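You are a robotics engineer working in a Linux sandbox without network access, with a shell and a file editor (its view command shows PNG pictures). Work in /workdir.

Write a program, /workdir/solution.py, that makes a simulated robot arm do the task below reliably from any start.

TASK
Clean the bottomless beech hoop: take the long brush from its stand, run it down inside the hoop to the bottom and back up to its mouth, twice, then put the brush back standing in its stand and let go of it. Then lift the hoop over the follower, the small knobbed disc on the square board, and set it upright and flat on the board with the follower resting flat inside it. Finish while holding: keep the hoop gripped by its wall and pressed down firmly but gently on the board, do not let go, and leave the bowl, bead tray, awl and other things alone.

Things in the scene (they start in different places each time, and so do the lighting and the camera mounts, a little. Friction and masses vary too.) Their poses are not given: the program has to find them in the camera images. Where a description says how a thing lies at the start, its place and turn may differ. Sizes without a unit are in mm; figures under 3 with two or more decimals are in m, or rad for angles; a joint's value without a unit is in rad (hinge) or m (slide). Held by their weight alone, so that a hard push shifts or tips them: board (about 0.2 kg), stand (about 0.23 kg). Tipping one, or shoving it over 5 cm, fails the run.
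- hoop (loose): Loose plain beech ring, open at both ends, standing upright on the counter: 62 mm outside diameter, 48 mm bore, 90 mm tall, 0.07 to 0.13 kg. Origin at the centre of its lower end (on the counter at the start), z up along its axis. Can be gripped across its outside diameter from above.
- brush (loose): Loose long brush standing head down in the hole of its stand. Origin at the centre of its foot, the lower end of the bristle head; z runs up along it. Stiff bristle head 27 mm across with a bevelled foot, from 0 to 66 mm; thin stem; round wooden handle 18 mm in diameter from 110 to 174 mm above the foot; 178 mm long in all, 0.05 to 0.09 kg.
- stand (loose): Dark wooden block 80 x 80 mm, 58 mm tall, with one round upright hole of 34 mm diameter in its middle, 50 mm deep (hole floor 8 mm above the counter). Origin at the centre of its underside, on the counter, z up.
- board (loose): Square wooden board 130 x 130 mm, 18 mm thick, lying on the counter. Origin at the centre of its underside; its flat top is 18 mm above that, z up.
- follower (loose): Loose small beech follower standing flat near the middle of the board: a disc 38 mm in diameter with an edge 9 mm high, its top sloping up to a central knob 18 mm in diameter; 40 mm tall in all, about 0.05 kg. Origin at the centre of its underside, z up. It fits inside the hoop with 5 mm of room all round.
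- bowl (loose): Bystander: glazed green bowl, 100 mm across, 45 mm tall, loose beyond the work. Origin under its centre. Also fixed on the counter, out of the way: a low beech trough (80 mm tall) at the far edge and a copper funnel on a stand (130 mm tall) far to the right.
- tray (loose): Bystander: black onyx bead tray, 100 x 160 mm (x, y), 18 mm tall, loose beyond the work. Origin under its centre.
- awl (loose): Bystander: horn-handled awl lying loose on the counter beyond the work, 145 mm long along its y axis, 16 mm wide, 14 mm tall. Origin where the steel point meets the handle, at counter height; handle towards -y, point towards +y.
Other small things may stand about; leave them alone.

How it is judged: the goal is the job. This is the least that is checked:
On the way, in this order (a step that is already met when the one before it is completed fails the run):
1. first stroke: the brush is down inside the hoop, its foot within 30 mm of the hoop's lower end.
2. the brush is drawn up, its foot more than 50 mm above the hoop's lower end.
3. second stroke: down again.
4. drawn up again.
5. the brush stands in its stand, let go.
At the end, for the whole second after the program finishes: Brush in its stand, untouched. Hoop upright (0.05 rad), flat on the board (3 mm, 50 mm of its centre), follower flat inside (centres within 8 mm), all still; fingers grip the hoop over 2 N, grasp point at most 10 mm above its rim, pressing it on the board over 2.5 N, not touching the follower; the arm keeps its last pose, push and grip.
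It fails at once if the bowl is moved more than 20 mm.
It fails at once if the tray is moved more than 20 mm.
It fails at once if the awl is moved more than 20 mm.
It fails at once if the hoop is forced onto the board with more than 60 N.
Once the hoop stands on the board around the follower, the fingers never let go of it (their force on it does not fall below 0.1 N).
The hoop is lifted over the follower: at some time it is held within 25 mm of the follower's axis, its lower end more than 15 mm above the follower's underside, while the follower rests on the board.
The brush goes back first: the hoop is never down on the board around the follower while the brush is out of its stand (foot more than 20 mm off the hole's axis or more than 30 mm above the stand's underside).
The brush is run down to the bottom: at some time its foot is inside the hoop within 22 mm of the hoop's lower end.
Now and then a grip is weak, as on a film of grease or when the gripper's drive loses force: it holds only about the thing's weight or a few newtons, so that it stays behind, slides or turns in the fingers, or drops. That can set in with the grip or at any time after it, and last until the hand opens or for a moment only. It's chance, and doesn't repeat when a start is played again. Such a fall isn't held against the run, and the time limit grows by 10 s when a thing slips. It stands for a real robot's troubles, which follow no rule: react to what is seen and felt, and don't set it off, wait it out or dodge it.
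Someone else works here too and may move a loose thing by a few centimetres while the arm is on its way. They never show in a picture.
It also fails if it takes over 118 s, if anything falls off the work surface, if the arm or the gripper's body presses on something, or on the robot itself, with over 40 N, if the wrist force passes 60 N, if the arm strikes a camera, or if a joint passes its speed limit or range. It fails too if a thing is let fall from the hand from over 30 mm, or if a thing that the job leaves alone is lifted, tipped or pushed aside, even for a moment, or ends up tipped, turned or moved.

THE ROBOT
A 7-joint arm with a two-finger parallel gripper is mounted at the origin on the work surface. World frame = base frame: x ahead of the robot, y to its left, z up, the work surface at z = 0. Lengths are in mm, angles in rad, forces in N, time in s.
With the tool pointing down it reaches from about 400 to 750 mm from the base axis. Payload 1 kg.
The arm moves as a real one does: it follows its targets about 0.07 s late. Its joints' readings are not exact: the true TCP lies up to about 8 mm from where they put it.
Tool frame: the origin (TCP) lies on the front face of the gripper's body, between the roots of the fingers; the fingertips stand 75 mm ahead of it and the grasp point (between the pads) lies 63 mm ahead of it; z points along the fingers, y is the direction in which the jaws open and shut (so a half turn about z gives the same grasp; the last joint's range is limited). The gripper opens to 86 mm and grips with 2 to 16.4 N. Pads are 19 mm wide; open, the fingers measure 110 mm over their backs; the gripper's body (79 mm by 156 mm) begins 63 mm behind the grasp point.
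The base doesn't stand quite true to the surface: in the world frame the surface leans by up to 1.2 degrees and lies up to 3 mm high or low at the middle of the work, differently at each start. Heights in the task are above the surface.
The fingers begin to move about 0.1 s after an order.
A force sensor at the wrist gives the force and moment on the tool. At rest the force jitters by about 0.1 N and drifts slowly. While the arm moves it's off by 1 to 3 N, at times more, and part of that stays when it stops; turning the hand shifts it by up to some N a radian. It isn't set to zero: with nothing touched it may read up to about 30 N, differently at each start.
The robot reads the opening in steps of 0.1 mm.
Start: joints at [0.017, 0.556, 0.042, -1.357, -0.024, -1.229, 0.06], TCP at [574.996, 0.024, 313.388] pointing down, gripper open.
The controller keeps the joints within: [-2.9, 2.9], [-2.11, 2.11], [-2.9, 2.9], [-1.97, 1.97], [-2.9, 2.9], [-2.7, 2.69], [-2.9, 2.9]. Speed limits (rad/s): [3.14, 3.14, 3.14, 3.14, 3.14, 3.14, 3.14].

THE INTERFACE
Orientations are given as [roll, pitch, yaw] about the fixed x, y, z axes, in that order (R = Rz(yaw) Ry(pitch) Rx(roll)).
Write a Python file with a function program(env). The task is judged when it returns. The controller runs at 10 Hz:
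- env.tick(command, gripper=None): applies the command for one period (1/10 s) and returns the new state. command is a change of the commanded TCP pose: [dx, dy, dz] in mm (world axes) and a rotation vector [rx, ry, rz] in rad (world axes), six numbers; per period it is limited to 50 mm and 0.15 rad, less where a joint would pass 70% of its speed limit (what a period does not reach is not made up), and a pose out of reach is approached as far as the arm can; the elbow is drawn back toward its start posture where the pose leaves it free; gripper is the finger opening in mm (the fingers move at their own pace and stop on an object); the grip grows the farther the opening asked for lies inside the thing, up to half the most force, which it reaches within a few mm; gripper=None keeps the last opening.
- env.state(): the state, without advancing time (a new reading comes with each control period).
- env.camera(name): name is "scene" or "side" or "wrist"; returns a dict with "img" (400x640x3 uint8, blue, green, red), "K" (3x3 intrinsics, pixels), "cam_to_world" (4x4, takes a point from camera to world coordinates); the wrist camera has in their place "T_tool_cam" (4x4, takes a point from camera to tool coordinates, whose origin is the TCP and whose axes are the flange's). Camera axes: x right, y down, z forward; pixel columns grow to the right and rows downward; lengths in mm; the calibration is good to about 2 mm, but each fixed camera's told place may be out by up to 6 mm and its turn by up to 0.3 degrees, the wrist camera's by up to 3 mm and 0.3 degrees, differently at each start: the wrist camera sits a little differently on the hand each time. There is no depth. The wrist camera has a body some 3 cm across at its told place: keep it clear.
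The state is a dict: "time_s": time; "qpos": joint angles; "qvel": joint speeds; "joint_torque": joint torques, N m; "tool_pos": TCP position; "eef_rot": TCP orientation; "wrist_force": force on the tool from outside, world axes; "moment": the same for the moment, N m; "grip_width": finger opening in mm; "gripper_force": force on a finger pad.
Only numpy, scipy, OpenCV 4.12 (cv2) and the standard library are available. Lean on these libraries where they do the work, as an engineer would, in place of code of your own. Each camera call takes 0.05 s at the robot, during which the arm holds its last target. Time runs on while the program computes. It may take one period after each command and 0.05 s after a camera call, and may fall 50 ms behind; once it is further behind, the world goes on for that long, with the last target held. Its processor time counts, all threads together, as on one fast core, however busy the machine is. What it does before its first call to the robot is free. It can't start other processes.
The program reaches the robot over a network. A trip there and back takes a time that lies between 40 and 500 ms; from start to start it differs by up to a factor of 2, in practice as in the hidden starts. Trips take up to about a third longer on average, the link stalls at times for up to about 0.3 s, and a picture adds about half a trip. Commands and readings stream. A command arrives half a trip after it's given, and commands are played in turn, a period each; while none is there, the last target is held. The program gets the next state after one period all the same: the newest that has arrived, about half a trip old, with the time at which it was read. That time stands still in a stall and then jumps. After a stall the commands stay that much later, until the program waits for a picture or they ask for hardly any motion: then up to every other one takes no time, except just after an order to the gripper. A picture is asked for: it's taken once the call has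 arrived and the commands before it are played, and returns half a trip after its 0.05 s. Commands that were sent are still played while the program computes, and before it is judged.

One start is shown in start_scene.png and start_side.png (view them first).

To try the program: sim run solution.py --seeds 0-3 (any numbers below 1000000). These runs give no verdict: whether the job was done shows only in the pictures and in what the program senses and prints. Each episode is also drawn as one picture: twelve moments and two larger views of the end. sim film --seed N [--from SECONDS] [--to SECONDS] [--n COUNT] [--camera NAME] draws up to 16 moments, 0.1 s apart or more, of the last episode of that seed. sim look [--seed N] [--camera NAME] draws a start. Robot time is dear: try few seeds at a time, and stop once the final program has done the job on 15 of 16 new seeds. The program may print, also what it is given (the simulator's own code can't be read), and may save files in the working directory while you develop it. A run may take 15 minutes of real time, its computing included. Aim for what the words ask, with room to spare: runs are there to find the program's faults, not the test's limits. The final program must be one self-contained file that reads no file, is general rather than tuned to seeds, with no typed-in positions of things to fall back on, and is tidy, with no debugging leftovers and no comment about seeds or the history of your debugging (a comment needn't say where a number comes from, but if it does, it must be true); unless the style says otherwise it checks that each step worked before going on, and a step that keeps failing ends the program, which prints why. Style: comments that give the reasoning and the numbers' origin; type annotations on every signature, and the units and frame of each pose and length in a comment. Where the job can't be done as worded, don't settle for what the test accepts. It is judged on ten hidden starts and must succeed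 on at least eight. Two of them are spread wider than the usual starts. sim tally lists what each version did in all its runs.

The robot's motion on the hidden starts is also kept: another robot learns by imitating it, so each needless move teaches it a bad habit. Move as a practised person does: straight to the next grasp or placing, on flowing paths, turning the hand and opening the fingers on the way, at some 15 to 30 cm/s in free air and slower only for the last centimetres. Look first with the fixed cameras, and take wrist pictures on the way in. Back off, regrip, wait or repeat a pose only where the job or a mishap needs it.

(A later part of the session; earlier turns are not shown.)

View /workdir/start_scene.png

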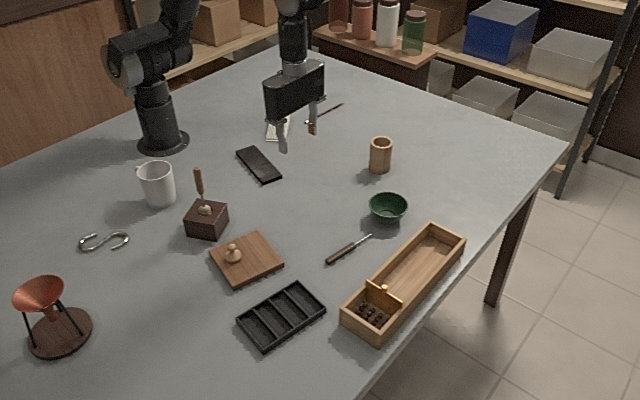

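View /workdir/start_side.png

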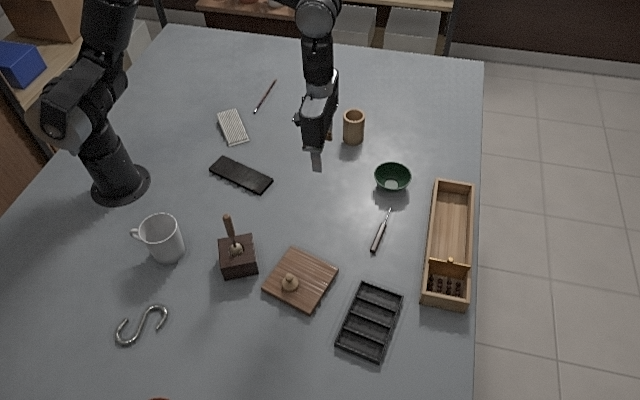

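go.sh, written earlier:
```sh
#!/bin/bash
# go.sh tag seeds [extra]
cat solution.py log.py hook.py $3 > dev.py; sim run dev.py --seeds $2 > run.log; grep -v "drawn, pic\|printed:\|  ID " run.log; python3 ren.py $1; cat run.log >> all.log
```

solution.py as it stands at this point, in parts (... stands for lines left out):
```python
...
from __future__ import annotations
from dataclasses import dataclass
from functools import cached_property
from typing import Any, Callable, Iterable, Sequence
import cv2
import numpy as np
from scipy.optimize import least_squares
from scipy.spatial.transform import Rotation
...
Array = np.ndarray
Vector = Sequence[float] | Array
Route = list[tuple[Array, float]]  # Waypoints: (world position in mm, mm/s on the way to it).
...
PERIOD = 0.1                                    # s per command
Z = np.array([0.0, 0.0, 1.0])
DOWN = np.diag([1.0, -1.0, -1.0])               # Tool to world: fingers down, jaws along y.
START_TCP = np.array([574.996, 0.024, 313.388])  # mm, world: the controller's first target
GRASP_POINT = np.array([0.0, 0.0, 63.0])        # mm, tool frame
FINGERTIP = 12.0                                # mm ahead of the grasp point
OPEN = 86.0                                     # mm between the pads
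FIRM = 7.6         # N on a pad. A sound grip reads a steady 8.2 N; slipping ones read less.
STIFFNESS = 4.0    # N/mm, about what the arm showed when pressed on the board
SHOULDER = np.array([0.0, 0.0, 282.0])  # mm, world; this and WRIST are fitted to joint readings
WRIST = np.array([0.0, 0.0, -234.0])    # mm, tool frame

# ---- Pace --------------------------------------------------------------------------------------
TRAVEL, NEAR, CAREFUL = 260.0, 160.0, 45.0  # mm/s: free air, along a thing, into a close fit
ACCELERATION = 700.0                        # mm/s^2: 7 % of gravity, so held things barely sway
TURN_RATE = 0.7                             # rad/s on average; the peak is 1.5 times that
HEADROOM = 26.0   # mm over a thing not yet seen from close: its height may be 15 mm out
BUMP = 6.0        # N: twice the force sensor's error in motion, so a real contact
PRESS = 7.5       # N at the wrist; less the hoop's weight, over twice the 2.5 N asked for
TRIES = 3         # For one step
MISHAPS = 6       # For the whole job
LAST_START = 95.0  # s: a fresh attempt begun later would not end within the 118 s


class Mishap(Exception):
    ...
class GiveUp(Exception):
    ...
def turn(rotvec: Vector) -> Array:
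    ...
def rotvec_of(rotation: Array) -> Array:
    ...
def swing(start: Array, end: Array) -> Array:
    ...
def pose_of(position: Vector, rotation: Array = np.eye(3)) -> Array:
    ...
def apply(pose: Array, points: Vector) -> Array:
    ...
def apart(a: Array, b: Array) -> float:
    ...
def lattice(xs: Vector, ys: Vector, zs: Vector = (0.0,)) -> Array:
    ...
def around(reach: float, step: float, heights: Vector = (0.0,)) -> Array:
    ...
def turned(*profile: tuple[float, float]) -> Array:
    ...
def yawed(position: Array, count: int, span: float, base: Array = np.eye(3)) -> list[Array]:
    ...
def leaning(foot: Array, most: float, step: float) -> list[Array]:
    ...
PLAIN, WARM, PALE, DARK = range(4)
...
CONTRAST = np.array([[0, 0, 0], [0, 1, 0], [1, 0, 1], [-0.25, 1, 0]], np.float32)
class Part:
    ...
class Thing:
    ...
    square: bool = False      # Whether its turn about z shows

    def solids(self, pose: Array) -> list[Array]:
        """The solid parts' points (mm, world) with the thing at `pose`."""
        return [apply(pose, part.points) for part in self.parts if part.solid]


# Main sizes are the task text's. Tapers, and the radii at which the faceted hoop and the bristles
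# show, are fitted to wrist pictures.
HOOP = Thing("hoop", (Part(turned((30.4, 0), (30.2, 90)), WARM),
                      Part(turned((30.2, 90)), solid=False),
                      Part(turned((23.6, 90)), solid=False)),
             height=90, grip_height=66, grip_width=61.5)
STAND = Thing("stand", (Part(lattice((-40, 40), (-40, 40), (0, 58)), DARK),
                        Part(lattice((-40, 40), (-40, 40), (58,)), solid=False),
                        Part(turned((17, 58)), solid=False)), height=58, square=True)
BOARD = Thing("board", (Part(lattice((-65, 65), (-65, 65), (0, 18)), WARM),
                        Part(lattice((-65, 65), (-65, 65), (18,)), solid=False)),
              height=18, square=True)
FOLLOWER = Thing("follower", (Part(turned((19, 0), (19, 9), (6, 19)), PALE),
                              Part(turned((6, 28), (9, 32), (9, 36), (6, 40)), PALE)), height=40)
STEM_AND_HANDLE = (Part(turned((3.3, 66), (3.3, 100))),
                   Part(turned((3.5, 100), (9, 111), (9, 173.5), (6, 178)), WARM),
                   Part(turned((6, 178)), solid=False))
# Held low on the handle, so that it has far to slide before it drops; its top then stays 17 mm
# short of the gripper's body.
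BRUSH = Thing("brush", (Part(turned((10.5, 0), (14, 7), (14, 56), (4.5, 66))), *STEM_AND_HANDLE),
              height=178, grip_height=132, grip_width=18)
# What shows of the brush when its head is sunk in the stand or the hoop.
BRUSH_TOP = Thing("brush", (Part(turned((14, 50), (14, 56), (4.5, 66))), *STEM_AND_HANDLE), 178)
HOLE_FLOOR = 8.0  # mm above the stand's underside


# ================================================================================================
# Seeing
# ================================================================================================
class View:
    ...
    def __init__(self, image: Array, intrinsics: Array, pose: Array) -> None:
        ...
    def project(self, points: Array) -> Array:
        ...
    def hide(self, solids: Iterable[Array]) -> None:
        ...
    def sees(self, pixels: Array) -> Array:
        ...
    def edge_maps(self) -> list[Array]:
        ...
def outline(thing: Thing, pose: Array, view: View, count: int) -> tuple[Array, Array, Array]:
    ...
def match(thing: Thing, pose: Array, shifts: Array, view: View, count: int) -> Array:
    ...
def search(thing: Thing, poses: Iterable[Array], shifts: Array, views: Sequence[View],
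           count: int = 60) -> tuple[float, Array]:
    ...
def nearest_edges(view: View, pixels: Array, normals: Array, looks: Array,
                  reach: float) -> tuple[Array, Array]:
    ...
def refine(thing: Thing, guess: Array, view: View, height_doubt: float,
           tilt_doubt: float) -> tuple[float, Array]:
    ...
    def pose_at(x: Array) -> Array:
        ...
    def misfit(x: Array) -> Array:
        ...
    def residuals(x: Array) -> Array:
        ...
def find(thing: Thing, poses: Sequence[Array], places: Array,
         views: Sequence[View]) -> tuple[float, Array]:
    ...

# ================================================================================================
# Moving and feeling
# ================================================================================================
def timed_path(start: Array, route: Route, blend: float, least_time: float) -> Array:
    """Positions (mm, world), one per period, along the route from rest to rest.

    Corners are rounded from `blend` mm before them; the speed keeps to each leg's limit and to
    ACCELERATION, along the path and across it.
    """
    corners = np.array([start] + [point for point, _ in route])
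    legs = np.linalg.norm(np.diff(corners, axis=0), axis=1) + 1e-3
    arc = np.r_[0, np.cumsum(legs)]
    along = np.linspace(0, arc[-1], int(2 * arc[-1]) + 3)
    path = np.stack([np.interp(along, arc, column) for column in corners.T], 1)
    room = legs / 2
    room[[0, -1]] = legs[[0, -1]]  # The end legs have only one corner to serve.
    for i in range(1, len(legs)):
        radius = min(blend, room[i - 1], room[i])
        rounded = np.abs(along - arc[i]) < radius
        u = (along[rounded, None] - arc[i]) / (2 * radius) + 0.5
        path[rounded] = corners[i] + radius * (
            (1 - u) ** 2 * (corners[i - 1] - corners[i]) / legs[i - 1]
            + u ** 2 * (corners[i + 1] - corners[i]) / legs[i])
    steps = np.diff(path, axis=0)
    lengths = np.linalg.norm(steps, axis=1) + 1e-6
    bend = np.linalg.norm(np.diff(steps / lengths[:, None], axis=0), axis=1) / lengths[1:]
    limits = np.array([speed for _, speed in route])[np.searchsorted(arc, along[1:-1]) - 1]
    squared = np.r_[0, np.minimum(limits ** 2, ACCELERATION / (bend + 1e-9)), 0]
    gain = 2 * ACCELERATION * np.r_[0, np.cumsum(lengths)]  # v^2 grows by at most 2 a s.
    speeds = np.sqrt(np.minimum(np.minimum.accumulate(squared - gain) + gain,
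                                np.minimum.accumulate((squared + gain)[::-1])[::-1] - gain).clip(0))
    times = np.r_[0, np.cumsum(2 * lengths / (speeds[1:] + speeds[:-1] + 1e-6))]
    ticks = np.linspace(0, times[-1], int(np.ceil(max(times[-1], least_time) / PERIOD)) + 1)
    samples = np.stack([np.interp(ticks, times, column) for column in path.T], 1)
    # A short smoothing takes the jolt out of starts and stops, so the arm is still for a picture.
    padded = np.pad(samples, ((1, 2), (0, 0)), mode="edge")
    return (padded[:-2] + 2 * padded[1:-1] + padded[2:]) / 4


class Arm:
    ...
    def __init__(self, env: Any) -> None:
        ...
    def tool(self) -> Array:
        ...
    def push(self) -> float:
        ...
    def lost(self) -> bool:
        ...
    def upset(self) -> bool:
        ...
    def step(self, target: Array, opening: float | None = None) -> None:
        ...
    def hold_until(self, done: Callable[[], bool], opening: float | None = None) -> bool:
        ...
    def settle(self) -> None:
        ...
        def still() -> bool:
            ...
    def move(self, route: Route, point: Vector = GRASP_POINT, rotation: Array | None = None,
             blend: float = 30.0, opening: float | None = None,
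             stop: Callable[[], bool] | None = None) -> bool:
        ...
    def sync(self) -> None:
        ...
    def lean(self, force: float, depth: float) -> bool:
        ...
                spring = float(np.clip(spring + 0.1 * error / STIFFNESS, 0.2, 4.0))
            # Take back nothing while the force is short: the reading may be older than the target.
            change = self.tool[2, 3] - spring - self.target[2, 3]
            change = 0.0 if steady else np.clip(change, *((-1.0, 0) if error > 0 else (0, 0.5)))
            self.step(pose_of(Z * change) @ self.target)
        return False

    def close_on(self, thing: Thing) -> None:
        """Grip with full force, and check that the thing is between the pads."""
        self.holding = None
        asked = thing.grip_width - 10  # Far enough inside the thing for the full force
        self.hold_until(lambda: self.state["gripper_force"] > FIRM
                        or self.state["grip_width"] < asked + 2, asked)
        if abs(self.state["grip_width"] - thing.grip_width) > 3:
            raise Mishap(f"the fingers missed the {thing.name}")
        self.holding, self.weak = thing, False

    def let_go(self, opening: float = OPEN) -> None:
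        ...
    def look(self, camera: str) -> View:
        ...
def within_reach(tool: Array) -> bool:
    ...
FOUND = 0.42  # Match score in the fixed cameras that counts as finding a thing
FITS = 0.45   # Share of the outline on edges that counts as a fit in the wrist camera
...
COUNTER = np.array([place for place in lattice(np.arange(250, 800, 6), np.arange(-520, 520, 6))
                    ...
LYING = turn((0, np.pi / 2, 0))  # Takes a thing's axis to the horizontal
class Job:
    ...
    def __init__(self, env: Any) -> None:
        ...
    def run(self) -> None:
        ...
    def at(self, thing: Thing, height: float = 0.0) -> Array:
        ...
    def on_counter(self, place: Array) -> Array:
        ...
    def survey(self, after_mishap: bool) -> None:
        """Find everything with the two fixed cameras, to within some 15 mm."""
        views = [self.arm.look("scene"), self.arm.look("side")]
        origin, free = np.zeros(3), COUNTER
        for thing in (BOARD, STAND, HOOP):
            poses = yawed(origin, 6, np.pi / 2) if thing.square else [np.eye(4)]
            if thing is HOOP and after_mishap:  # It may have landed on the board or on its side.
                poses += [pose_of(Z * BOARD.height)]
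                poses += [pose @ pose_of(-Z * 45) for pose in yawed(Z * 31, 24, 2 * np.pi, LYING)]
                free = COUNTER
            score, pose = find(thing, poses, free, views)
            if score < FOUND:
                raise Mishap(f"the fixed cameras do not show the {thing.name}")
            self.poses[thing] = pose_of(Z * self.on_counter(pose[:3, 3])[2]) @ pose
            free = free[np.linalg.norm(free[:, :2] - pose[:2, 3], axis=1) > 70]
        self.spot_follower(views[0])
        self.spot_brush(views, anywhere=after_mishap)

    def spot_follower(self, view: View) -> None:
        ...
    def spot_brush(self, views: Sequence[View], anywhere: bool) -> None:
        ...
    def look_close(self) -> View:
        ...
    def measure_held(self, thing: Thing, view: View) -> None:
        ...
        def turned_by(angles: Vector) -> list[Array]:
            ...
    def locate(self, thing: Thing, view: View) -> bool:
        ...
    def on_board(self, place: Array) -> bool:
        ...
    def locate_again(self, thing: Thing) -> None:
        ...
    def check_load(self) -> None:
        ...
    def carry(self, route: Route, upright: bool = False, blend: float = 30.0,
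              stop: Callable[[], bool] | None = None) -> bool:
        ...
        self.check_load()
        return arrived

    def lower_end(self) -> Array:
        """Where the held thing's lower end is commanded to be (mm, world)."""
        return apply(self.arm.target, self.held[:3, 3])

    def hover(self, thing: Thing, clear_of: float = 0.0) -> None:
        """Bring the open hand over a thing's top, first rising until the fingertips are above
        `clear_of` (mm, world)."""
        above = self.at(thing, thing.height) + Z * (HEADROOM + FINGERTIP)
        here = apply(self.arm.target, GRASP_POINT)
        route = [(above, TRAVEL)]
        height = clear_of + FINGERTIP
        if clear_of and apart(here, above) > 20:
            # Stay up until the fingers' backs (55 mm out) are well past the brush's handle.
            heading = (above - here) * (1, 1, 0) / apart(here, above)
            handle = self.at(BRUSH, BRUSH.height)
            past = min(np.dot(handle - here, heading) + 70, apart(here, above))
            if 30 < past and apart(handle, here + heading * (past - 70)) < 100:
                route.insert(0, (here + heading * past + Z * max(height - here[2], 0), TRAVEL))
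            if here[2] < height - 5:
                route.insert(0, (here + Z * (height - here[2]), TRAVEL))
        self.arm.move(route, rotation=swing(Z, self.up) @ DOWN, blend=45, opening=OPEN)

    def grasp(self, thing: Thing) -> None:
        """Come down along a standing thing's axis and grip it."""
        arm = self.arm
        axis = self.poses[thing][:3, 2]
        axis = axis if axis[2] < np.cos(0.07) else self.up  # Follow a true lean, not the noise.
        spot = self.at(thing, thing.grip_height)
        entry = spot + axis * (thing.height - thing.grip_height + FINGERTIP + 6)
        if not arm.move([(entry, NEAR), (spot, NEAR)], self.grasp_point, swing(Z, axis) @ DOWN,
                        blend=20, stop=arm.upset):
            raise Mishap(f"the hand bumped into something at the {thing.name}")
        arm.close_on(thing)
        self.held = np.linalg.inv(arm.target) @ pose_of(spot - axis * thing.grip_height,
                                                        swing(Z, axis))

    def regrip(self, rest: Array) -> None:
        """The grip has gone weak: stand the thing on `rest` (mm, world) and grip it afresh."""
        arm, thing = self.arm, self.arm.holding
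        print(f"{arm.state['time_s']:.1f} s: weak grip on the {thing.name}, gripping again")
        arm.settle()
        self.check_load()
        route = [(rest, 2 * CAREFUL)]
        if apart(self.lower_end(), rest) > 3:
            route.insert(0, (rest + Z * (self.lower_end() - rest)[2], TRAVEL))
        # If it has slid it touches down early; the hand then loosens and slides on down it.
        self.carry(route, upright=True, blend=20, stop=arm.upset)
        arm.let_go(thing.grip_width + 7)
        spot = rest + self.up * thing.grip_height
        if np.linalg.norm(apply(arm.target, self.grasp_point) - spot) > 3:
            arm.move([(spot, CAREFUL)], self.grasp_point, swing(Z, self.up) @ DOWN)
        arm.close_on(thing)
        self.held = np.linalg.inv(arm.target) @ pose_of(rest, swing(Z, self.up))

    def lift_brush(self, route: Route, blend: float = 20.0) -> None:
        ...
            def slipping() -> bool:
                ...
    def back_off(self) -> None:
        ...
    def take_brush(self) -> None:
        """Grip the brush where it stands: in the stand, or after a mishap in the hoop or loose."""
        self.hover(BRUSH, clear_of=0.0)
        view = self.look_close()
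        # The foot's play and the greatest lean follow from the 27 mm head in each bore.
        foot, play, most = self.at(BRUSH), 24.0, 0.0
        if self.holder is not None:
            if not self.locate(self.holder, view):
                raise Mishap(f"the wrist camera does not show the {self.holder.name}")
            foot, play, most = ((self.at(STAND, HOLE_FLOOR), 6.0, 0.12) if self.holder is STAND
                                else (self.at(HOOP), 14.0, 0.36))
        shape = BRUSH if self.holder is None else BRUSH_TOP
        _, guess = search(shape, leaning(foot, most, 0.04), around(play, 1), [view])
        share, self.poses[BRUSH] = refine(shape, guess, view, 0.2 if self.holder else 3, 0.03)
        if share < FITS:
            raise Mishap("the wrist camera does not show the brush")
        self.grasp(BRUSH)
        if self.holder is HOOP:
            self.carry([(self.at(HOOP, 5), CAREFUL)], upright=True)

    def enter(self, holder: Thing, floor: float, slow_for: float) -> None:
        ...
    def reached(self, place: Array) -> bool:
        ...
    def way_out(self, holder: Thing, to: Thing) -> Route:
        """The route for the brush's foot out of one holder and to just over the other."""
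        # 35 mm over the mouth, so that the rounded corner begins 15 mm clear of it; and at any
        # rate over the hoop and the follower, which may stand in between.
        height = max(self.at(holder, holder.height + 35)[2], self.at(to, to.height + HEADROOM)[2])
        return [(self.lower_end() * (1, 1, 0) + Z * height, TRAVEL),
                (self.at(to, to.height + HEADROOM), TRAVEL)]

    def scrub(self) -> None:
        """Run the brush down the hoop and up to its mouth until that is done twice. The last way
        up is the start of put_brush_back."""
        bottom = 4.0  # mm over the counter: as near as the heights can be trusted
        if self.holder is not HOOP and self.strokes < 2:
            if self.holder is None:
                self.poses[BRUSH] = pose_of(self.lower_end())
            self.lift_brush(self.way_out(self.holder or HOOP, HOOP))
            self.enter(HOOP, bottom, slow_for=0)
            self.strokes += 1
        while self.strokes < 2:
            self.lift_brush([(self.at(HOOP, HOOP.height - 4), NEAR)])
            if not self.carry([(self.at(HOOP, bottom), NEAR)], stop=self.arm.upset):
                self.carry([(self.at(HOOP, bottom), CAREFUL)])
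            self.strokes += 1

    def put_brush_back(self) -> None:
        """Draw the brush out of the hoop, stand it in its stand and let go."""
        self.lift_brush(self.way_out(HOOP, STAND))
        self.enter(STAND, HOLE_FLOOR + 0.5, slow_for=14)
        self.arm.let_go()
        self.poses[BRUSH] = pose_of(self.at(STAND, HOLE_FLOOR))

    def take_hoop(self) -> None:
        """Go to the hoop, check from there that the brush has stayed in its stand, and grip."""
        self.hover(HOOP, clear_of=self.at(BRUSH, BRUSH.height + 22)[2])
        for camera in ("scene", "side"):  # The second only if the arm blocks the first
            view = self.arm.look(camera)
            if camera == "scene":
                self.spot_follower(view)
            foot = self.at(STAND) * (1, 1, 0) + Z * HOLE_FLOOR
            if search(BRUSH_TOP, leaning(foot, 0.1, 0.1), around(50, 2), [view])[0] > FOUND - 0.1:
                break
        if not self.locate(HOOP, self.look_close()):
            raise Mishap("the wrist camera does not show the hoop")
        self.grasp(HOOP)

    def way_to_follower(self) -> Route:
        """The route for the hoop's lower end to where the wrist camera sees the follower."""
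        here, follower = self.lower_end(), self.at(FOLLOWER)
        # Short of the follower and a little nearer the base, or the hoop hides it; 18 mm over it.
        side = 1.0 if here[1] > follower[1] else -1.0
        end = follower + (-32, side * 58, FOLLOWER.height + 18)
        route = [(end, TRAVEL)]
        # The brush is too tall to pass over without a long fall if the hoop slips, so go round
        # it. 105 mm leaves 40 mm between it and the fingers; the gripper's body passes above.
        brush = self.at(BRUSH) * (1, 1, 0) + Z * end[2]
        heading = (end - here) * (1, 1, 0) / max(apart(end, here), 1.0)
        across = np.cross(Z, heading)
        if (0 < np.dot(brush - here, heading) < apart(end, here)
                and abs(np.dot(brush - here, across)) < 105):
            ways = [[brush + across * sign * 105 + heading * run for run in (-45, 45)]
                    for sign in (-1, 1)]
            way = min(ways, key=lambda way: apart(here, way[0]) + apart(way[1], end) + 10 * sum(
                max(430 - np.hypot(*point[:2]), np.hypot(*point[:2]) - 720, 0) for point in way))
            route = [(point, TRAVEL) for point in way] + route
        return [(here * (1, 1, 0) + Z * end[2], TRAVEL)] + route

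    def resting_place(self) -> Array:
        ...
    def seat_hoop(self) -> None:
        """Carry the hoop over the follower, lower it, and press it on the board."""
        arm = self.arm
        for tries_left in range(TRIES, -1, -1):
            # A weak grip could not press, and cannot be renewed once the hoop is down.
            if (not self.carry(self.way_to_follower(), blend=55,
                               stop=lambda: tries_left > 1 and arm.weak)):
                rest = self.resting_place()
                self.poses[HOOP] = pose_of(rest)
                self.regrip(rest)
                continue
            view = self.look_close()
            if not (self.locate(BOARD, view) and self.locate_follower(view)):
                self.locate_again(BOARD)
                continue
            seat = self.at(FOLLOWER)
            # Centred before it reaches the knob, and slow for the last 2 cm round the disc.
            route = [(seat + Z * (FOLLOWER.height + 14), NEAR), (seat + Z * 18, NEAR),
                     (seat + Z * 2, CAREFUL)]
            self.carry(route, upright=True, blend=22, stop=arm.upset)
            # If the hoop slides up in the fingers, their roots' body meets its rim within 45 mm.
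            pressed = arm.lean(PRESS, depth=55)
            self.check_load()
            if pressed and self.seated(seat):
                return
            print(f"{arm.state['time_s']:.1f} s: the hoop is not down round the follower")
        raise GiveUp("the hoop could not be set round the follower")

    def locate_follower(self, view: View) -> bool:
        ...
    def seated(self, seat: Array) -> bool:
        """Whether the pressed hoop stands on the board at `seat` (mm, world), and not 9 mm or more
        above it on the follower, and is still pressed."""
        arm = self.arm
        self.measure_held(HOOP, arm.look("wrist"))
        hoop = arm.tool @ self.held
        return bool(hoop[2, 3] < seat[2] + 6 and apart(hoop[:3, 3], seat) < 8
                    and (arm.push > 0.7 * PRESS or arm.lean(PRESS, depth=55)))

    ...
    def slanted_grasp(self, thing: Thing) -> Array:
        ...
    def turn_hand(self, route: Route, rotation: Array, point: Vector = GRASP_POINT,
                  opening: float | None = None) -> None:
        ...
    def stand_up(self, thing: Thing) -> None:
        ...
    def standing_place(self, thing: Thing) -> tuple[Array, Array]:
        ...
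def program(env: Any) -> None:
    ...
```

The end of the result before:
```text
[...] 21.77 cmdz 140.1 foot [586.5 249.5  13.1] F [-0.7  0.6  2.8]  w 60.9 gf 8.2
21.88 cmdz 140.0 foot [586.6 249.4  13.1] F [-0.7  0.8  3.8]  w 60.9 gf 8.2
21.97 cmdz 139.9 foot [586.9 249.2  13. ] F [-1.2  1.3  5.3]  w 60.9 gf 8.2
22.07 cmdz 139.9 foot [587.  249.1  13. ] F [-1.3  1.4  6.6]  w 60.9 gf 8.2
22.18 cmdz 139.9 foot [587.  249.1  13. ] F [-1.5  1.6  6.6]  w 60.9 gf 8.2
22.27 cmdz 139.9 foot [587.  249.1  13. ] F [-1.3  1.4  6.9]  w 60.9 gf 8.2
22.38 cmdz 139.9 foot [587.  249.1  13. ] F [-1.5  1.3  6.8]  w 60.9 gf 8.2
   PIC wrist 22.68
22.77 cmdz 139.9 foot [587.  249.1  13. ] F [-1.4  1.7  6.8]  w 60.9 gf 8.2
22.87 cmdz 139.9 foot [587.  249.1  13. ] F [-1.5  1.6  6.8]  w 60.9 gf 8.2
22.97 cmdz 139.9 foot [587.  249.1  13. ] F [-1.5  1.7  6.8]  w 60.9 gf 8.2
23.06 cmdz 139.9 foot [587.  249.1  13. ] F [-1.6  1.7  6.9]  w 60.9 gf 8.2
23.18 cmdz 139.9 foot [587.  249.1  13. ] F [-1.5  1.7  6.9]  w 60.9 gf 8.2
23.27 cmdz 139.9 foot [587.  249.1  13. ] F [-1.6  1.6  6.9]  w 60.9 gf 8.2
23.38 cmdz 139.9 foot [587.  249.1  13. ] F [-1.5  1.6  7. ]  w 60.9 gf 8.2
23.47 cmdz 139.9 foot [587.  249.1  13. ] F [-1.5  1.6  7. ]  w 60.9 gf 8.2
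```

```bash
cd /workdir; cat > t7.py <<'E'
import pickle,sys
from solution import *
np.set_printoptions(suppress=True,precision=1,linewidth=200)
def views(run,name):
    d=pickle.load(open(f'd/{run}.pkl','rb'))
    for j,n,P in d['notes']:
        if n==name:
            _,c,st,k=d['pics'][j]; tool=pose_of(st['tool_pos'],Rotation.from_euler('xyz',st['eef_rot']).as_matrix()); v=View(c['img'],c['K'],tool@c['T_tool_cam'])
            v.hide([apply(tool,lattice((-14, 14), (-78, 78), (-5, 0)))]); yield v,tool,P
V=[x for r in('b0','b1','b2','b3') for x in views(r,'brush')]
for rh,r,top in((14,9,173.5),(13.8,9,173.5),(14,8.85,173.5),(13.8,8.85,173.5),(13.6,8.85,173.5),(13.8,8.85,172)):
    B=Thing('b',(Part(turned((rh-3.5,0),(rh,7),(rh,56),(4.5,66))),Part(turned((3.3,66),(3.3,100))),Part(turned((3.5,100),(r,111),(r,top),(6,178)),WARM),Part(turned((6,178)),solid=False)),178)
    R=[(refine(B,P,v,5,.02),tool) for v,tool,P in V]
    print(rh,r,top,np.array([(np.linalg.inv(t)@x[1])[2,3] for x,t in R]),np.array([(np.linalg.inv(t)@x[1])[0,3] for x,t in R]),'%.3f'%np.mean([x[0] for x,t in R]))
E
python3 t7.py
```

```text
14 9 173.5 [197.6 198.  200.4 200.3 194.3 196.  195.8 196.4] [-2.5 -2.3 -5.2 -5.4 -0.8 -1.1  1.2  1.1] 0.693
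13.8 9 173.5 [196.  195.7 200.  200.2 195.4 194.5 195.9 196.1] [-2.1 -1.7 -5.1 -5.1 -0.9 -0.7  0.9  1.1] 0.676
14 8.85 173.5 [196.4 196.5 199.4 198.9 192.8 195.3 194.9 195.1] [-2.2 -1.9 -5.1 -5.  -0.5 -0.9  1.4  1.4] 0.696
13.8 8.85 173.5 [196.5 196.6 199.2 198.9 193.4 194.2 193.8 194.3] [-2.1 -1.9 -4.9 -4.8 -0.6 -0.6  1.4  1.5] 0.680
13.6 8.85 173.5 [196.4 196.5 198.5 199.2 194.2 193.5 194.5 195.3] [-1.8 -1.6 -4.7 -4.6 -0.3 -0.3  1.   1.4] 0.656
13.8 8.85 172 [194.6 195.  197.5 197.1 192.6 192.9 193.7 194. ] [-1.7 -1.6 -4.7 -4.5 -0.5 -0.4  1.4  1.6] 0.714
```

```bash
cd /workdir; cat > ed.py <<'E'
import re
s=open('solution.py').read()
def rep(a,b):
    global s
    assert s.count(a)==1,(s.count(a),a); s=s.replace(a,b)
def between(a,b,new):
    global s
    i=s.index(a); j=s.index(b,i); s=s[:i]+new+s[j:]
def save(): open('solution.py','w').write(s)
E
cat > p1.py <<'E'
from ed import *
import ed
rep("(3.5, 100), (9, 111), (9, 173.5), (6, 178)","(3.5, 100), (8.85, 111), (8.85, 172), (6, 178)")
rep("turned((10.5, 0), (14, 7), (14, 56), (4.5, 66))), *STEM_AND_HANDLE),\n              height","turned((10.3, 0), (13.8, 7), (13.8, 56), (4.5, 66))),\n                        *STEM_AND_HANDLE), height")
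rep("(Part(turned((14, 50), (14, 56), (4.5, 66))), *STEM_AND_HANDLE), 178)","(Part(turned((13.8, 50), (13.8, 56), (4.5, 66))), *STEM_AND_HANDLE),\n                  height=178)")
rep("lattice((-65, 65), (-65, 65), (0, 18))","lattice((-64.2, 64.2), (-64.2, 64.2), (0, 18))")
rep("lattice((-65, 65), (-65, 65), (18,))","lattice((-64.2, 64.2), (-64.2, 64.2), (18,))")
rep("""# Main sizes are the task text's. Tapers, and the radii at which the faceted hoop and the bristles
# show, are fitted to wrist pictures.""","""# Main sizes are the task text's. The tapers, and the fractions of a millimetre by which things show
# smaller or larger than that, are fitted to wrist pictures: 1 % in size is 3 mm in distance.""")
between("TRAVEL, NEAR","TURN_RATE",'''TRAVEL, NEAR, CAREFUL = 270.0, 150.0, 45.0  # mm/s: free air, along a thing, into a close fit
# mm/s^2 on TRAVEL legs and on slower ones. At the higher rate the joints lag unevenly and the
# brush's foot swings 6 mm aside, more than the 3.5 mm it has in the stand.
BRISK, GENTLE = 700.0, 330.0
''')
rep("""the speed keeps to each leg's limit and to
    ACCELERATION, along the path and across it.""","""each leg has its limits on speed and on
    acceleration, along the path and across it.""")
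between("    limits = np.array([speed","    speeds = np.sqrt",'''    limits = np.array([speed for _, speed in route])[np.searchsorted(arc, along[1:-1]) - 1]
    rates = np.where(limits < TRAVEL, GENTLE, BRISK)
    squared = np.r_[0, np.minimum(limits ** 2, rates / (bend + 1e-9)), 0]
    gain = np.r_[0, np.cumsum(2 * np.r_[rates[0], rates] * lengths)]  # v^2 changes by 2 a s.
''')
rep("PRESS = 7.5       # N at the wrist; less the hoop's weight, over twice the 2.5 N asked for","PRESS = 6.5       # N at the wrist, at least: 2.5 asked for, 1.3 hoop's weight, the rest margin")
between("    def lean(","    def close_on",'''    def lean(self, force: float, depth: float, ticks: int = 1) -> bool:
        """Sink until the hand has pressed with at least `force` (N) for so many ticks; False if
        `depth` (mm) is used up first or the load is lost.

        The target is kept a spring's length below the *measured* height. However late the readings
        are, the force then cannot overshoot by much: in free air the hand sinks at some mm/s, and
        on contact it rests on that spring, which is lengthened while the force falls short.
        """
        spring, steady = force / STIFFNESS, 0
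        lowest = self.target[2, 3] - depth
        for _ in range(200):
            steady = steady + 1 if self.push >= force else 0
            if steady >= ticks:
                return True
            if self.lost() or self.target[2, 3] < lowest:
                return False
            if 1 < self.push < force:
                spring = min(spring + 0.1, 4.0)
            change = self.tool[2, 3] - spring - self.target[2, 3]
            if steady:  # Enough: stay, or ease off if it landed hard.
                change = max(change, 0.0) if self.push > 2 * force else 0.0
            else:
                change = np.clip(change, -1.2, 0.0)
            self.step(pose_of(Z * change) @ self.target)
        return False

''')
between("    def close_on","        if abs(self.state",'''    def close_on(self, thing: Thing, meanwhile: Callable[[], None] | None = None) -> None:
        """Grip with full force, and check that the thing is between the pads. `meanwhile` may use
        the half second that this takes."""
        self.holding = None
        asked = thing.grip_width - 10  # Far enough inside the thing for the full force
        self.step(self.target, asked)
        if meanwhile is not None:
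            meanwhile()
        self.hold_until(lambda: self.state["grip_width"] < asked + 2 or (
            self.state["gripper_force"] > 2 and self.state["grip_width"] < thing.grip_width + 3))
''')
rep("pressed = arm.lean(PRESS, depth=55)","pressed = arm.lean(PRESS, depth=55, ticks=4)")
rep("(arm.push > 0.7 * PRESS or arm.lean(PRESS, depth=55))","arm.lean(PRESS, depth=55)")
rep("hoop[2, 3] < seat[2] + 6","hoop[2, 3] < seat[2] + 5.5")
rep('''  # It may have landed on the board or on its side.
                poses += [pose_of(Z * BOARD.height)]
''','''  # It may have landed anywhere, and on its side.
''')
rep('''            self.poses[thing] = pose_of(Z * self.on_counter(pose[:3, 3])[2]) @ pose
            free''','''            level = self.on_counter(pose[:3, 3])[2]
            if thing is HOOP and self.on_board(apply(pose, Z * 45)):
                level += BOARD.height
            self.poses[thing] = pose_of(Z * level) @ pose
            free''')
between("    def hover(","    def grasp(",'''    def hover(self, thing: Thing) -> None:
        """Bring the open hand over a standing thing's top, clear of the brush's tall handle."""
        above = self.at(thing, thing.height) + Z * (HEADROOM + FINGERTIP)
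        here, handle = apply(self.arm.target, GRASP_POINT), self.at(BRUSH, BRUSH.height)
        route, span = [], apart(here, above)
        if span > 20:
            heading = (above - here) * (1, 1, 0) / span
            passing = np.clip(np.dot(handle - here, heading), 0, span)  # mm along the way
            if apart(handle, here + heading * passing) < 110:  # The gripper's body is 156 mm wide.
                risen = here + Z * max(handle[2] + 22 + FINGERTIP - here[2], 0)
                if risen[2] > here[2] + 12:
                    route.append((risen, TRAVEL))
                if passing + 80 < span:  # Stay up until the fingers' backs, 55 mm out, are past.
                    route.append((risen + heading * (passing + 70), TRAVEL))
        self.arm.move(route + [(above, TRAVEL)], rotation=swing(Z, self.up) @ DOWN, blend=45,
                      opening=OPEN)

''')
rep("self.hover(BRUSH, clear_of=0.0)","self.hover(BRUSH)")
rep("def grasp(self, thing: Thing) -> None:","def grasp(self, thing: Thing, meanwhile: Callable[[], None] | None = None) -> None:")
rep('''        arm.close_on(thing)
        self.held = np.linalg.inv(arm.target) @ pose_of(spot - axis''','''        arm.close_on(thing, meanwhile)
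        self.held = np.linalg.inv(arm.target) @ pose_of(spot - axis''')
between("    def take_hoop(","    def way_to_follower",'''    def take_hoop(self) -> None:
        """Go to the hoop and grip it across its wall."""
        self.hover(HOOP)
        if not self.locate(HOOP, self.look_close()):
            raise Mishap("the wrist camera does not show the hoop")
        self.grasp(HOOP, meanwhile=self.glance_round)

    def glance_round(self) -> None:
        """Check that the brush has stayed in its stand, and see where the follower is now."""
        for camera in ("scene", "side"):  # The second only if the arm blocks the first
            view = self.arm.look(camera)
            if camera == "scene":
                self.spot_follower(view)
            foot = self.at(STAND) * (1, 1, 0) + Z * HOLE_FLOOR
            score, _ = search(BRUSH_TOP, leaning(foot, 0.1, 0.1), around(50, 2), [view])
            if score > FOUND:
                return
        raise Mishap("the brush does not show in its stand")

''')
rep('''        return [(self.lower_end() * (1, 1, 0) + Z * height, TRAVEL),
''','''        here = self.lower_end()
        mouth = max(self.at(holder, holder.height)[2], here[2] + 1)
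        return [(here * (1, 1, 0) + Z * min(mouth, height - 2), NEAR),
                (here * (1, 1, 0) + Z * height, TRAVEL),
''')
rep('''            if self.holder is None:
                self.poses[BRUSH] = pose_of(self.lower_end())
''','')
save()
E
python3 p1.py; cat >> hook.py <<'E'
_search=search
def search(t,poses,shifts,views,count=60):
    r=_search(t,poses,shifts,views,count)
    if VERBOSE and t is BRUSH_TOP and len(shifts)==51*51: print('  glance %.2f'%r[0])
    return r
E
./go.sh b 3-8
```

```text
seed 3: ran (28.37 s, 0.47 s of it while the program computed)
  peaks (forces smoothed over 0.04 s; joint_speed as a share of its limit): {'wrist_N': 8.55, 'joint_speed': 0.2}; upsets: ['hoop was moved 25 mm at 2.7 s']
      2.1 stand    q0.72 [483.2  46.7  -8.3] [-3.  0.] tool [ -8.3 -13.8 295.9] [-2. -0.] err [ 0.1 -0.2  0.6]
      2.1 brush    q0.75 [484.2  47.7  -0.2] [-15. -12.] tool [ -7.3 -14.8 287.8] [-13.  12.] err [ 0.1 -0.2  0.6]
      6.8 brush    q0.84 [ 555.6 -187.6  116.4] [-19.   1.] tool [  1.7  -0.7 195.2] [-19.  -1.] err [-0.1  0.7  0.6]
      6.8 hoop     q0.97 [ 539.1 -154.9   -7.1] [-10. -14.] tool [-14.9 -33.3 318.6] [-9. 14.] err [-0.1  0.7  0.6]
      13.5 brush    q0.85 [484.2  46.9  77.3] [-12. -17.] tool [  2.1  -1.2 194.6] [-19.   2.] err [ 0.4 -0.2  1.1]
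      13.6 stand    q0.81 [482.9  46.3  -8.6] [-8. -5.] tool [  1.5   0.7 280.5] [-15.  -9.] err [ 0.4 -0.2  1.1]
      17.6 hoop     q0.89 [ 538.8 -156.5   -7.3] [ -9. -13.] tool [ -0.9   2.7 191.8] [ 2. -1.] err [0.1 0.5 0.7]
      glance 0.72
      22.1 hoop     q0.75 [532.5 297.   71.6] [-18. -11.] tool [ -0.   -1.2 129.1] [-9. -1.] err [ 0.5 -1.5  0.3]
      22.2 board    q0.88 [530.  325.7  -6.5] [ -7. -14.] tool [ -3.3 -29.  207.5] [2. 1.] err [ 0.5 -1.5  0.3]
      22.2 follower q0.75 [562.3 357.2  11.9] [-19. -10.] tool [ 29.1 -60.8 189.7] [-10.  -2.] err [ 0.5 -1.5  0.3]
      25.3 hoop     q0.69 [561.2 357.8  14.3] [  7. -14.] tool [ -1.5  -1.3 128.6] [ 8. -1.] err [0.2 0.4 1.8]
    Done: the hoop stands round the follower, pressed with 8.6 N.
seed 4: ran (28.2 s, 0.53 s of it while the program computed)
  peaks (forces smoothed over 0.04 s; joint_speed as a share of its limit): {'wrist_N': 11.31, 'joint_speed': 0.18}
      2.7 stand    q0.79 [468.7 290.   -7.8] [ -1. -10.] tool [  6.4   0.8 295.1] [-1. 10.] err [-0.3 -0.7  0.3]
      2.7 brush    q0.77 [469.8 290.7   0.3] [18. -1.] tool [  7.6   0.1 287. ] [18.  1.] err [-0.3 -0.7  0.3]
      7.7 brush    q0.86 [482.7   0.3 119. ] [ 3. -1.] tool [ -2.5  -0.6 194. ] [7. 0.] err [0.2 0.7 2.1]
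      7.7 hoop     q0.87 [491.3   2.   -3. ] [21.  2.] tool [  5.7  -2.2 316.1] [25. -2.] err [0.2 0.7 2.1]
      14.5 brush    q0.81 [468.9 290.   75.7] [15. -6.] tool [ -2.3  -1.4 195. ] [2. 7.] err [-0.  -0.1  0.5]
      14.5 stand    q0.75 [468.6 289.6  -4.2] [21.  3.] tool [ -1.5  -1.1 275. ] [ 8. -2.] err [-0.  -0.1  0.5]
      18.8 hoop     q0.92 [491.2   1.1  -2.6] [28. -2.] tool [ -0.2   1.3 191.7] [9. 3.] err [0.5 0.5 1.1]
      glance 0.71
      22.4 hoop     q0.63 [ 454.2 -238.5   75. ] [27.  2.] tool [  0.6  -1.2 127.5] [-0. -4.] err [-0.   0.9  0.3]
      22.4 board    q0.87 [ 497.9 -307.6   -3.5] [25. -3.] tool [ 46.4  68.1 204.5] [-2.  0.] err [-0.   0.9  0.3]
      22.5 follower q0.83 [ 505.4 -299.1   14.1] [24. -0.] tool [ 53.4  59.5 186.8] [-3. -2.] err [-0.   0.9  0.3]
      25.2 hoop     q0.59 [ 504.4 -300.4   15.5] [30.  6.] tool [ -0.9  -0.4 129.3] [  3. -11.] err [ 0.4 -0.3  1.9]
    Done: the hoop stands round the follower, pressed with 9.5 N.
seed 5: ran (29.84 s, 0.47 s of it while the program computed)
  peaks (forces smoothed over 0.04 s; joint_speed as a share of its limit): {'wrist_N': 11.43, 'joint_speed': 0.31}
      2.7 stand    q0.88 [ 611.4 -223.6  -13.5] [ 3. -3.] tool [  2.7 -12.1 300.6] [3. 2.] err [0.5 1.  0.1]
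      2.7 brush    q0.80 [ 613.7 -222.2   -5.5] [  0. -27.] tool [  5.  -13.6 292.6] [ 1. 26.] err [0.5 1.  0.1]
      8.4 brush    q0.89 [481.5 237.4 115.4] [-39.  -3.] tool [  1.8  -0.3 196.1] [-38.   2.] err [-0.4  0.8  0.5]
      8.4 hoop     q0.93 [484.8 246.1  -4.4] [ 16. -20.] tool [  5.   -8.7 315.9] [17. 19.] err [-0.4  0.8  0.5]
      15.9 brush    q0.88 [ 612.3 -222.8   71.8] [ 17. -22.] tool [  2.2  -0.6 195.4] [-37.   3.] err [0.1 0.7 0.6]
      16.0 stand    q0.92 [ 611.  -223.8  -13. ] [ 11. -14.] tool [  5.5   2.1 280.1] [-43.  -4.] err [0.1 0.7 0.6]
      21.0 hoop     q0.94 [485.7 243.6  -3.6] [ 18. -18.] tool [  1.4   2.6 190.9] [ 2. -2.] err [ 0.  -0.6  0.7]
      glance 0.69
      24.4 hoop     q0.79 [385.7  75.8  72.5] [ 15. -23.] tool [ -0.7  -0.9 128.6] [3. 1.] err [1.5 0.8 3. ]
      24.5 board    q0.94 [418.5   9.8  -9.7] [ 15. -11.] tool [ 33.   67.  208.9] [  4. -11.] err [1.5 0.8 3. ]
      24.5 follower q0.90 [418.1  18.1   7.9] [ 14. -20.] tool [ 32.5  58.3 191.5] [ 3. -2.] err [1.5 0.8 3. ]
      26.9 hoop     q0.79 [418.6  18.   11.2] [ 13. -19.] tool [ -0.6  -0.7 129.1] [-1.  2.] err [ 0.4 -0.   1.7]
    Done: the hoop stands round the follower, pressed with 12.1 N.
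seed 6: ran (31.27 s, 0.63 s of it while the program computed)
  peaks (forces smoothed over 0.04 s; joint_speed as a share of its limit): {'wrist_N': 7.19, 'joint_speed': 0.19}
      2.8 stand    q0.69 [ 489.1 -168.2   -1. ] [-4.  1.] tool [ -0.9  -1.7 288.4] [-3. -1.] err [0.1 0.5 0.4]
      2.8 brush    q0.76 [ 489.8 -167.1    7.1] [ 15. -14.] tool [ -0.2  -2.8 280.3] [16. 14.] err [0.1 0.5 0.4]
      8.0 brush    q0.85 [467.5 207.5 117.4] [16. -5.] tool [ -2.4  -0.8 193.8] [16.  4.] err [-0.3  0.6  0.2]
      8.0 hoop     q0.89 [469.2 206.7   0.5] [21. -5.] tool [ -0.6   0.1 310.6] [21.  5.] err [-0.3  0.6  0.2]
      15.3 brush    q0.88 [ 488.8 -166.6   83.2] [20. -9.] tool [ -2.5  -1.2 194. ] [16.  8.] err [-0.1  0.8  0.4]
      15.4 stand    q0.81 [ 486.9 -166.5    0.3] [25. -9.] tool [ -4.   -1.2 276.9] [21.  7.] err [-0.1  0.8  0.4]
      20.4 hoop     q0.86 [469.8 205.3   1.6] [26. -6.] tool [  1.4   1.9 190.1] [5. 0.] err [-0.   0.2  0.2]
      glance 0.73
      24.0 hoop     q0.57 [583.9 149.2  73.1] [ 32. -14.] tool [ -1.2  -0.9 129.2] [5. 8.] err [-0.9  0.4  0.3]
      24.0 board    q0.95 [617.7  83.5  -1.9] [24.  0.] tool [ 34.6  65.2 202.8] [-3. -6.] err [-0.9  0.4  0.3]
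      24.1 follower q0.55 [622.1  86.5  15.7] [27. -4.] tool [ 38.5  62.1 185.1] [ 0. -2.] err [-0.9  0.4  0.3]
      28.0 hoop     q0.57 [621.5  84.5  16.3] [41. 16.] tool [ -2.7   0.7 129.3] [ 22. -12.] err [ 0.6 -0.2  2.1]
    Done: the hoop stands round the follower, pressed with 8.5 N.
seed 7: ran (31.57 s, 0.33 s of it while the program computed)
  peaks (forces smoothed over 0.04 s; joint_speed as a share of its limit): {'wrist_N': 7.75, 'joint_speed': 0.23}
      2.7 stand    q0.88 [422.2 237.3  -0.1] [ 1. -1.] tool [ -1.7  -0.8 288. ] [3. 2.] err [ 0.4 -1.   1. ]
      2.7 brush    q0.77 [421.6 238.    8. ] [  4. -18.] tool [ -2.3  -1.5 280. ] [ 6. 18.] err [ 0.4 -1.   1. ]
      8.2 brush    q0.86 [ 600.5 -304.9  116.9] [-5.  3.] tool [  1.8  -1.5 195. ] [-5. -3.] err [-0.4  0.7  0.9]
      8.2 hoop     q0.93 [ 603.3 -297.7   -9.2] [ -8. -18.] tool [  4.6  -8.8 321.1] [-8. 19.] err [-0.4  0.7  0.9]
      16.1 brush    q0.90 [421.3 238.7  81.8] [-19. -25.] tool [  1.1  -1.8 198.1] [-15.   3.] err [-0.5  1.1  0.9]
      16.2 stand    q0.98 [422.2 237.6  -1.4] [  3. -16.] tool [  1.6   1.1 281.3] [ 8. -5.] err [-0.5  1.1  0.9]
      21.4 hoop     q0.91 [ 602.7 -299.3   -8. ] [  1. -24.] tool [ -1.    3.4 190.3] [8. 6.] err [0.1 1.2 0.5]
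      glance 0.68
      25.4 hoop     q0.74 [522.9  64.7  72.5] [ -6. -27.] tool [ -0.8  -2.4 129.3] [-4.  3.] err [ 0.5 -0.5  1.9]
      25.4 board    q0.94 [559.7  86.1  -2. ] [  1. -27.] tool [ 35.8 -22.  204.4] [4. 3.] err [ 0.5 -0.5  1.9]
      25.4 follower q0.68 [563.  109.5  16.1] [ -8. -31.] tool [ 39.2 -45.9 186.9] [-5.  7.] err [ 0.5 -0.5  1.9]
      28.6 hoop     q0.68 [562.8 110.4  16.9] [ 10. -24.] tool [ -1.7  -2.4 128.9] [7. 2.] err [0.4 0.9 1.9]
    Done: the hoop stands round the follower, pressed with 8.4 N.
seed 8: ran (30.35 s, 0.33 s of it while the program computed)
  peaks (forces smoothed over 0.04 s; joint_speed as a share of its limit): {'wrist_N': 9.28, 'joint_speed': 0.19}
      1.9 stand    q0.78 [606.8 -84.8  -5.4] [1. 1.] tool [ -7.1 -13.6 292.7] [ 2. -1.] err [0.2 0.8 0.3]
      2.0 brush    q0.77 [605.8 -83.6   2.7] [14. -5.] tool [ -8.2 -14.8 284.6] [15.  4.] err [0.2 0.8 0.3]
      7.2 brush    q0.83 [572.2 289.3 117.6] [-0.  4.] tool [  0.4  -1.8 193.8] [ 0. -4.] err [ 0.1 -0.7  0.4]
      7.2 hoop     q0.95 [562.6 305.8  -5.3] [19. -0.] tool [ -9.3 -18.3 316.8] [19.  0.] err [ 0.1 -0.7  0.4]
      14.5 brush    q0.83 [607.1 -83.5  76.8] [ 6. -6.] tool [  0.6  -2.2 196.3] [-12.   2.] err [-0.1  0.7  0.6]
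      14.5 stand    q0.89 [606.9 -83.7  -5.6] [15.  2.] tool [  1.9  -1.6 278.6] [-3. -6.] err [-0.1  0.7  0.6]
      19.2 hoop     q0.90 [563.2 304.5  -4.1] [23. -0.] tool [  0.2  -0.2 190.3] [5. 0.] err [ 0.8 -1.5  0.5]
      glance 0.73
      23.9 hoop     q0.67 [ 449.3 -196.3   72.6] [15.  3.] tool [  0.2  -2.1 129.9] [-6. -4.] err [-0.1  0.6  0.8]
      24.0 board    q1.00 [ 500.2 -247.    -4.2] [21.  0.] tool [ 52.8  48.7 205.4] [-1. -1.] err [-0.1  0.6  0.8]
      24.0 follower q0.75 [ 478.6 -246.9   14. ] [20. -3.] tool [ 30.9  48.5 187.8] [-2.  2.] err [-0.1  0.6  0.8]
      27.3 hoop     q0.70 [ 476.6 -248.    14.3] [35.  5.] tool [ -2.   -1.5 130.9] [ 6. -9.] err [ 0.1 -0.4  1.8]
    Done: the hoop stands round the follower, pressed with 10.0 N.
6 run
```

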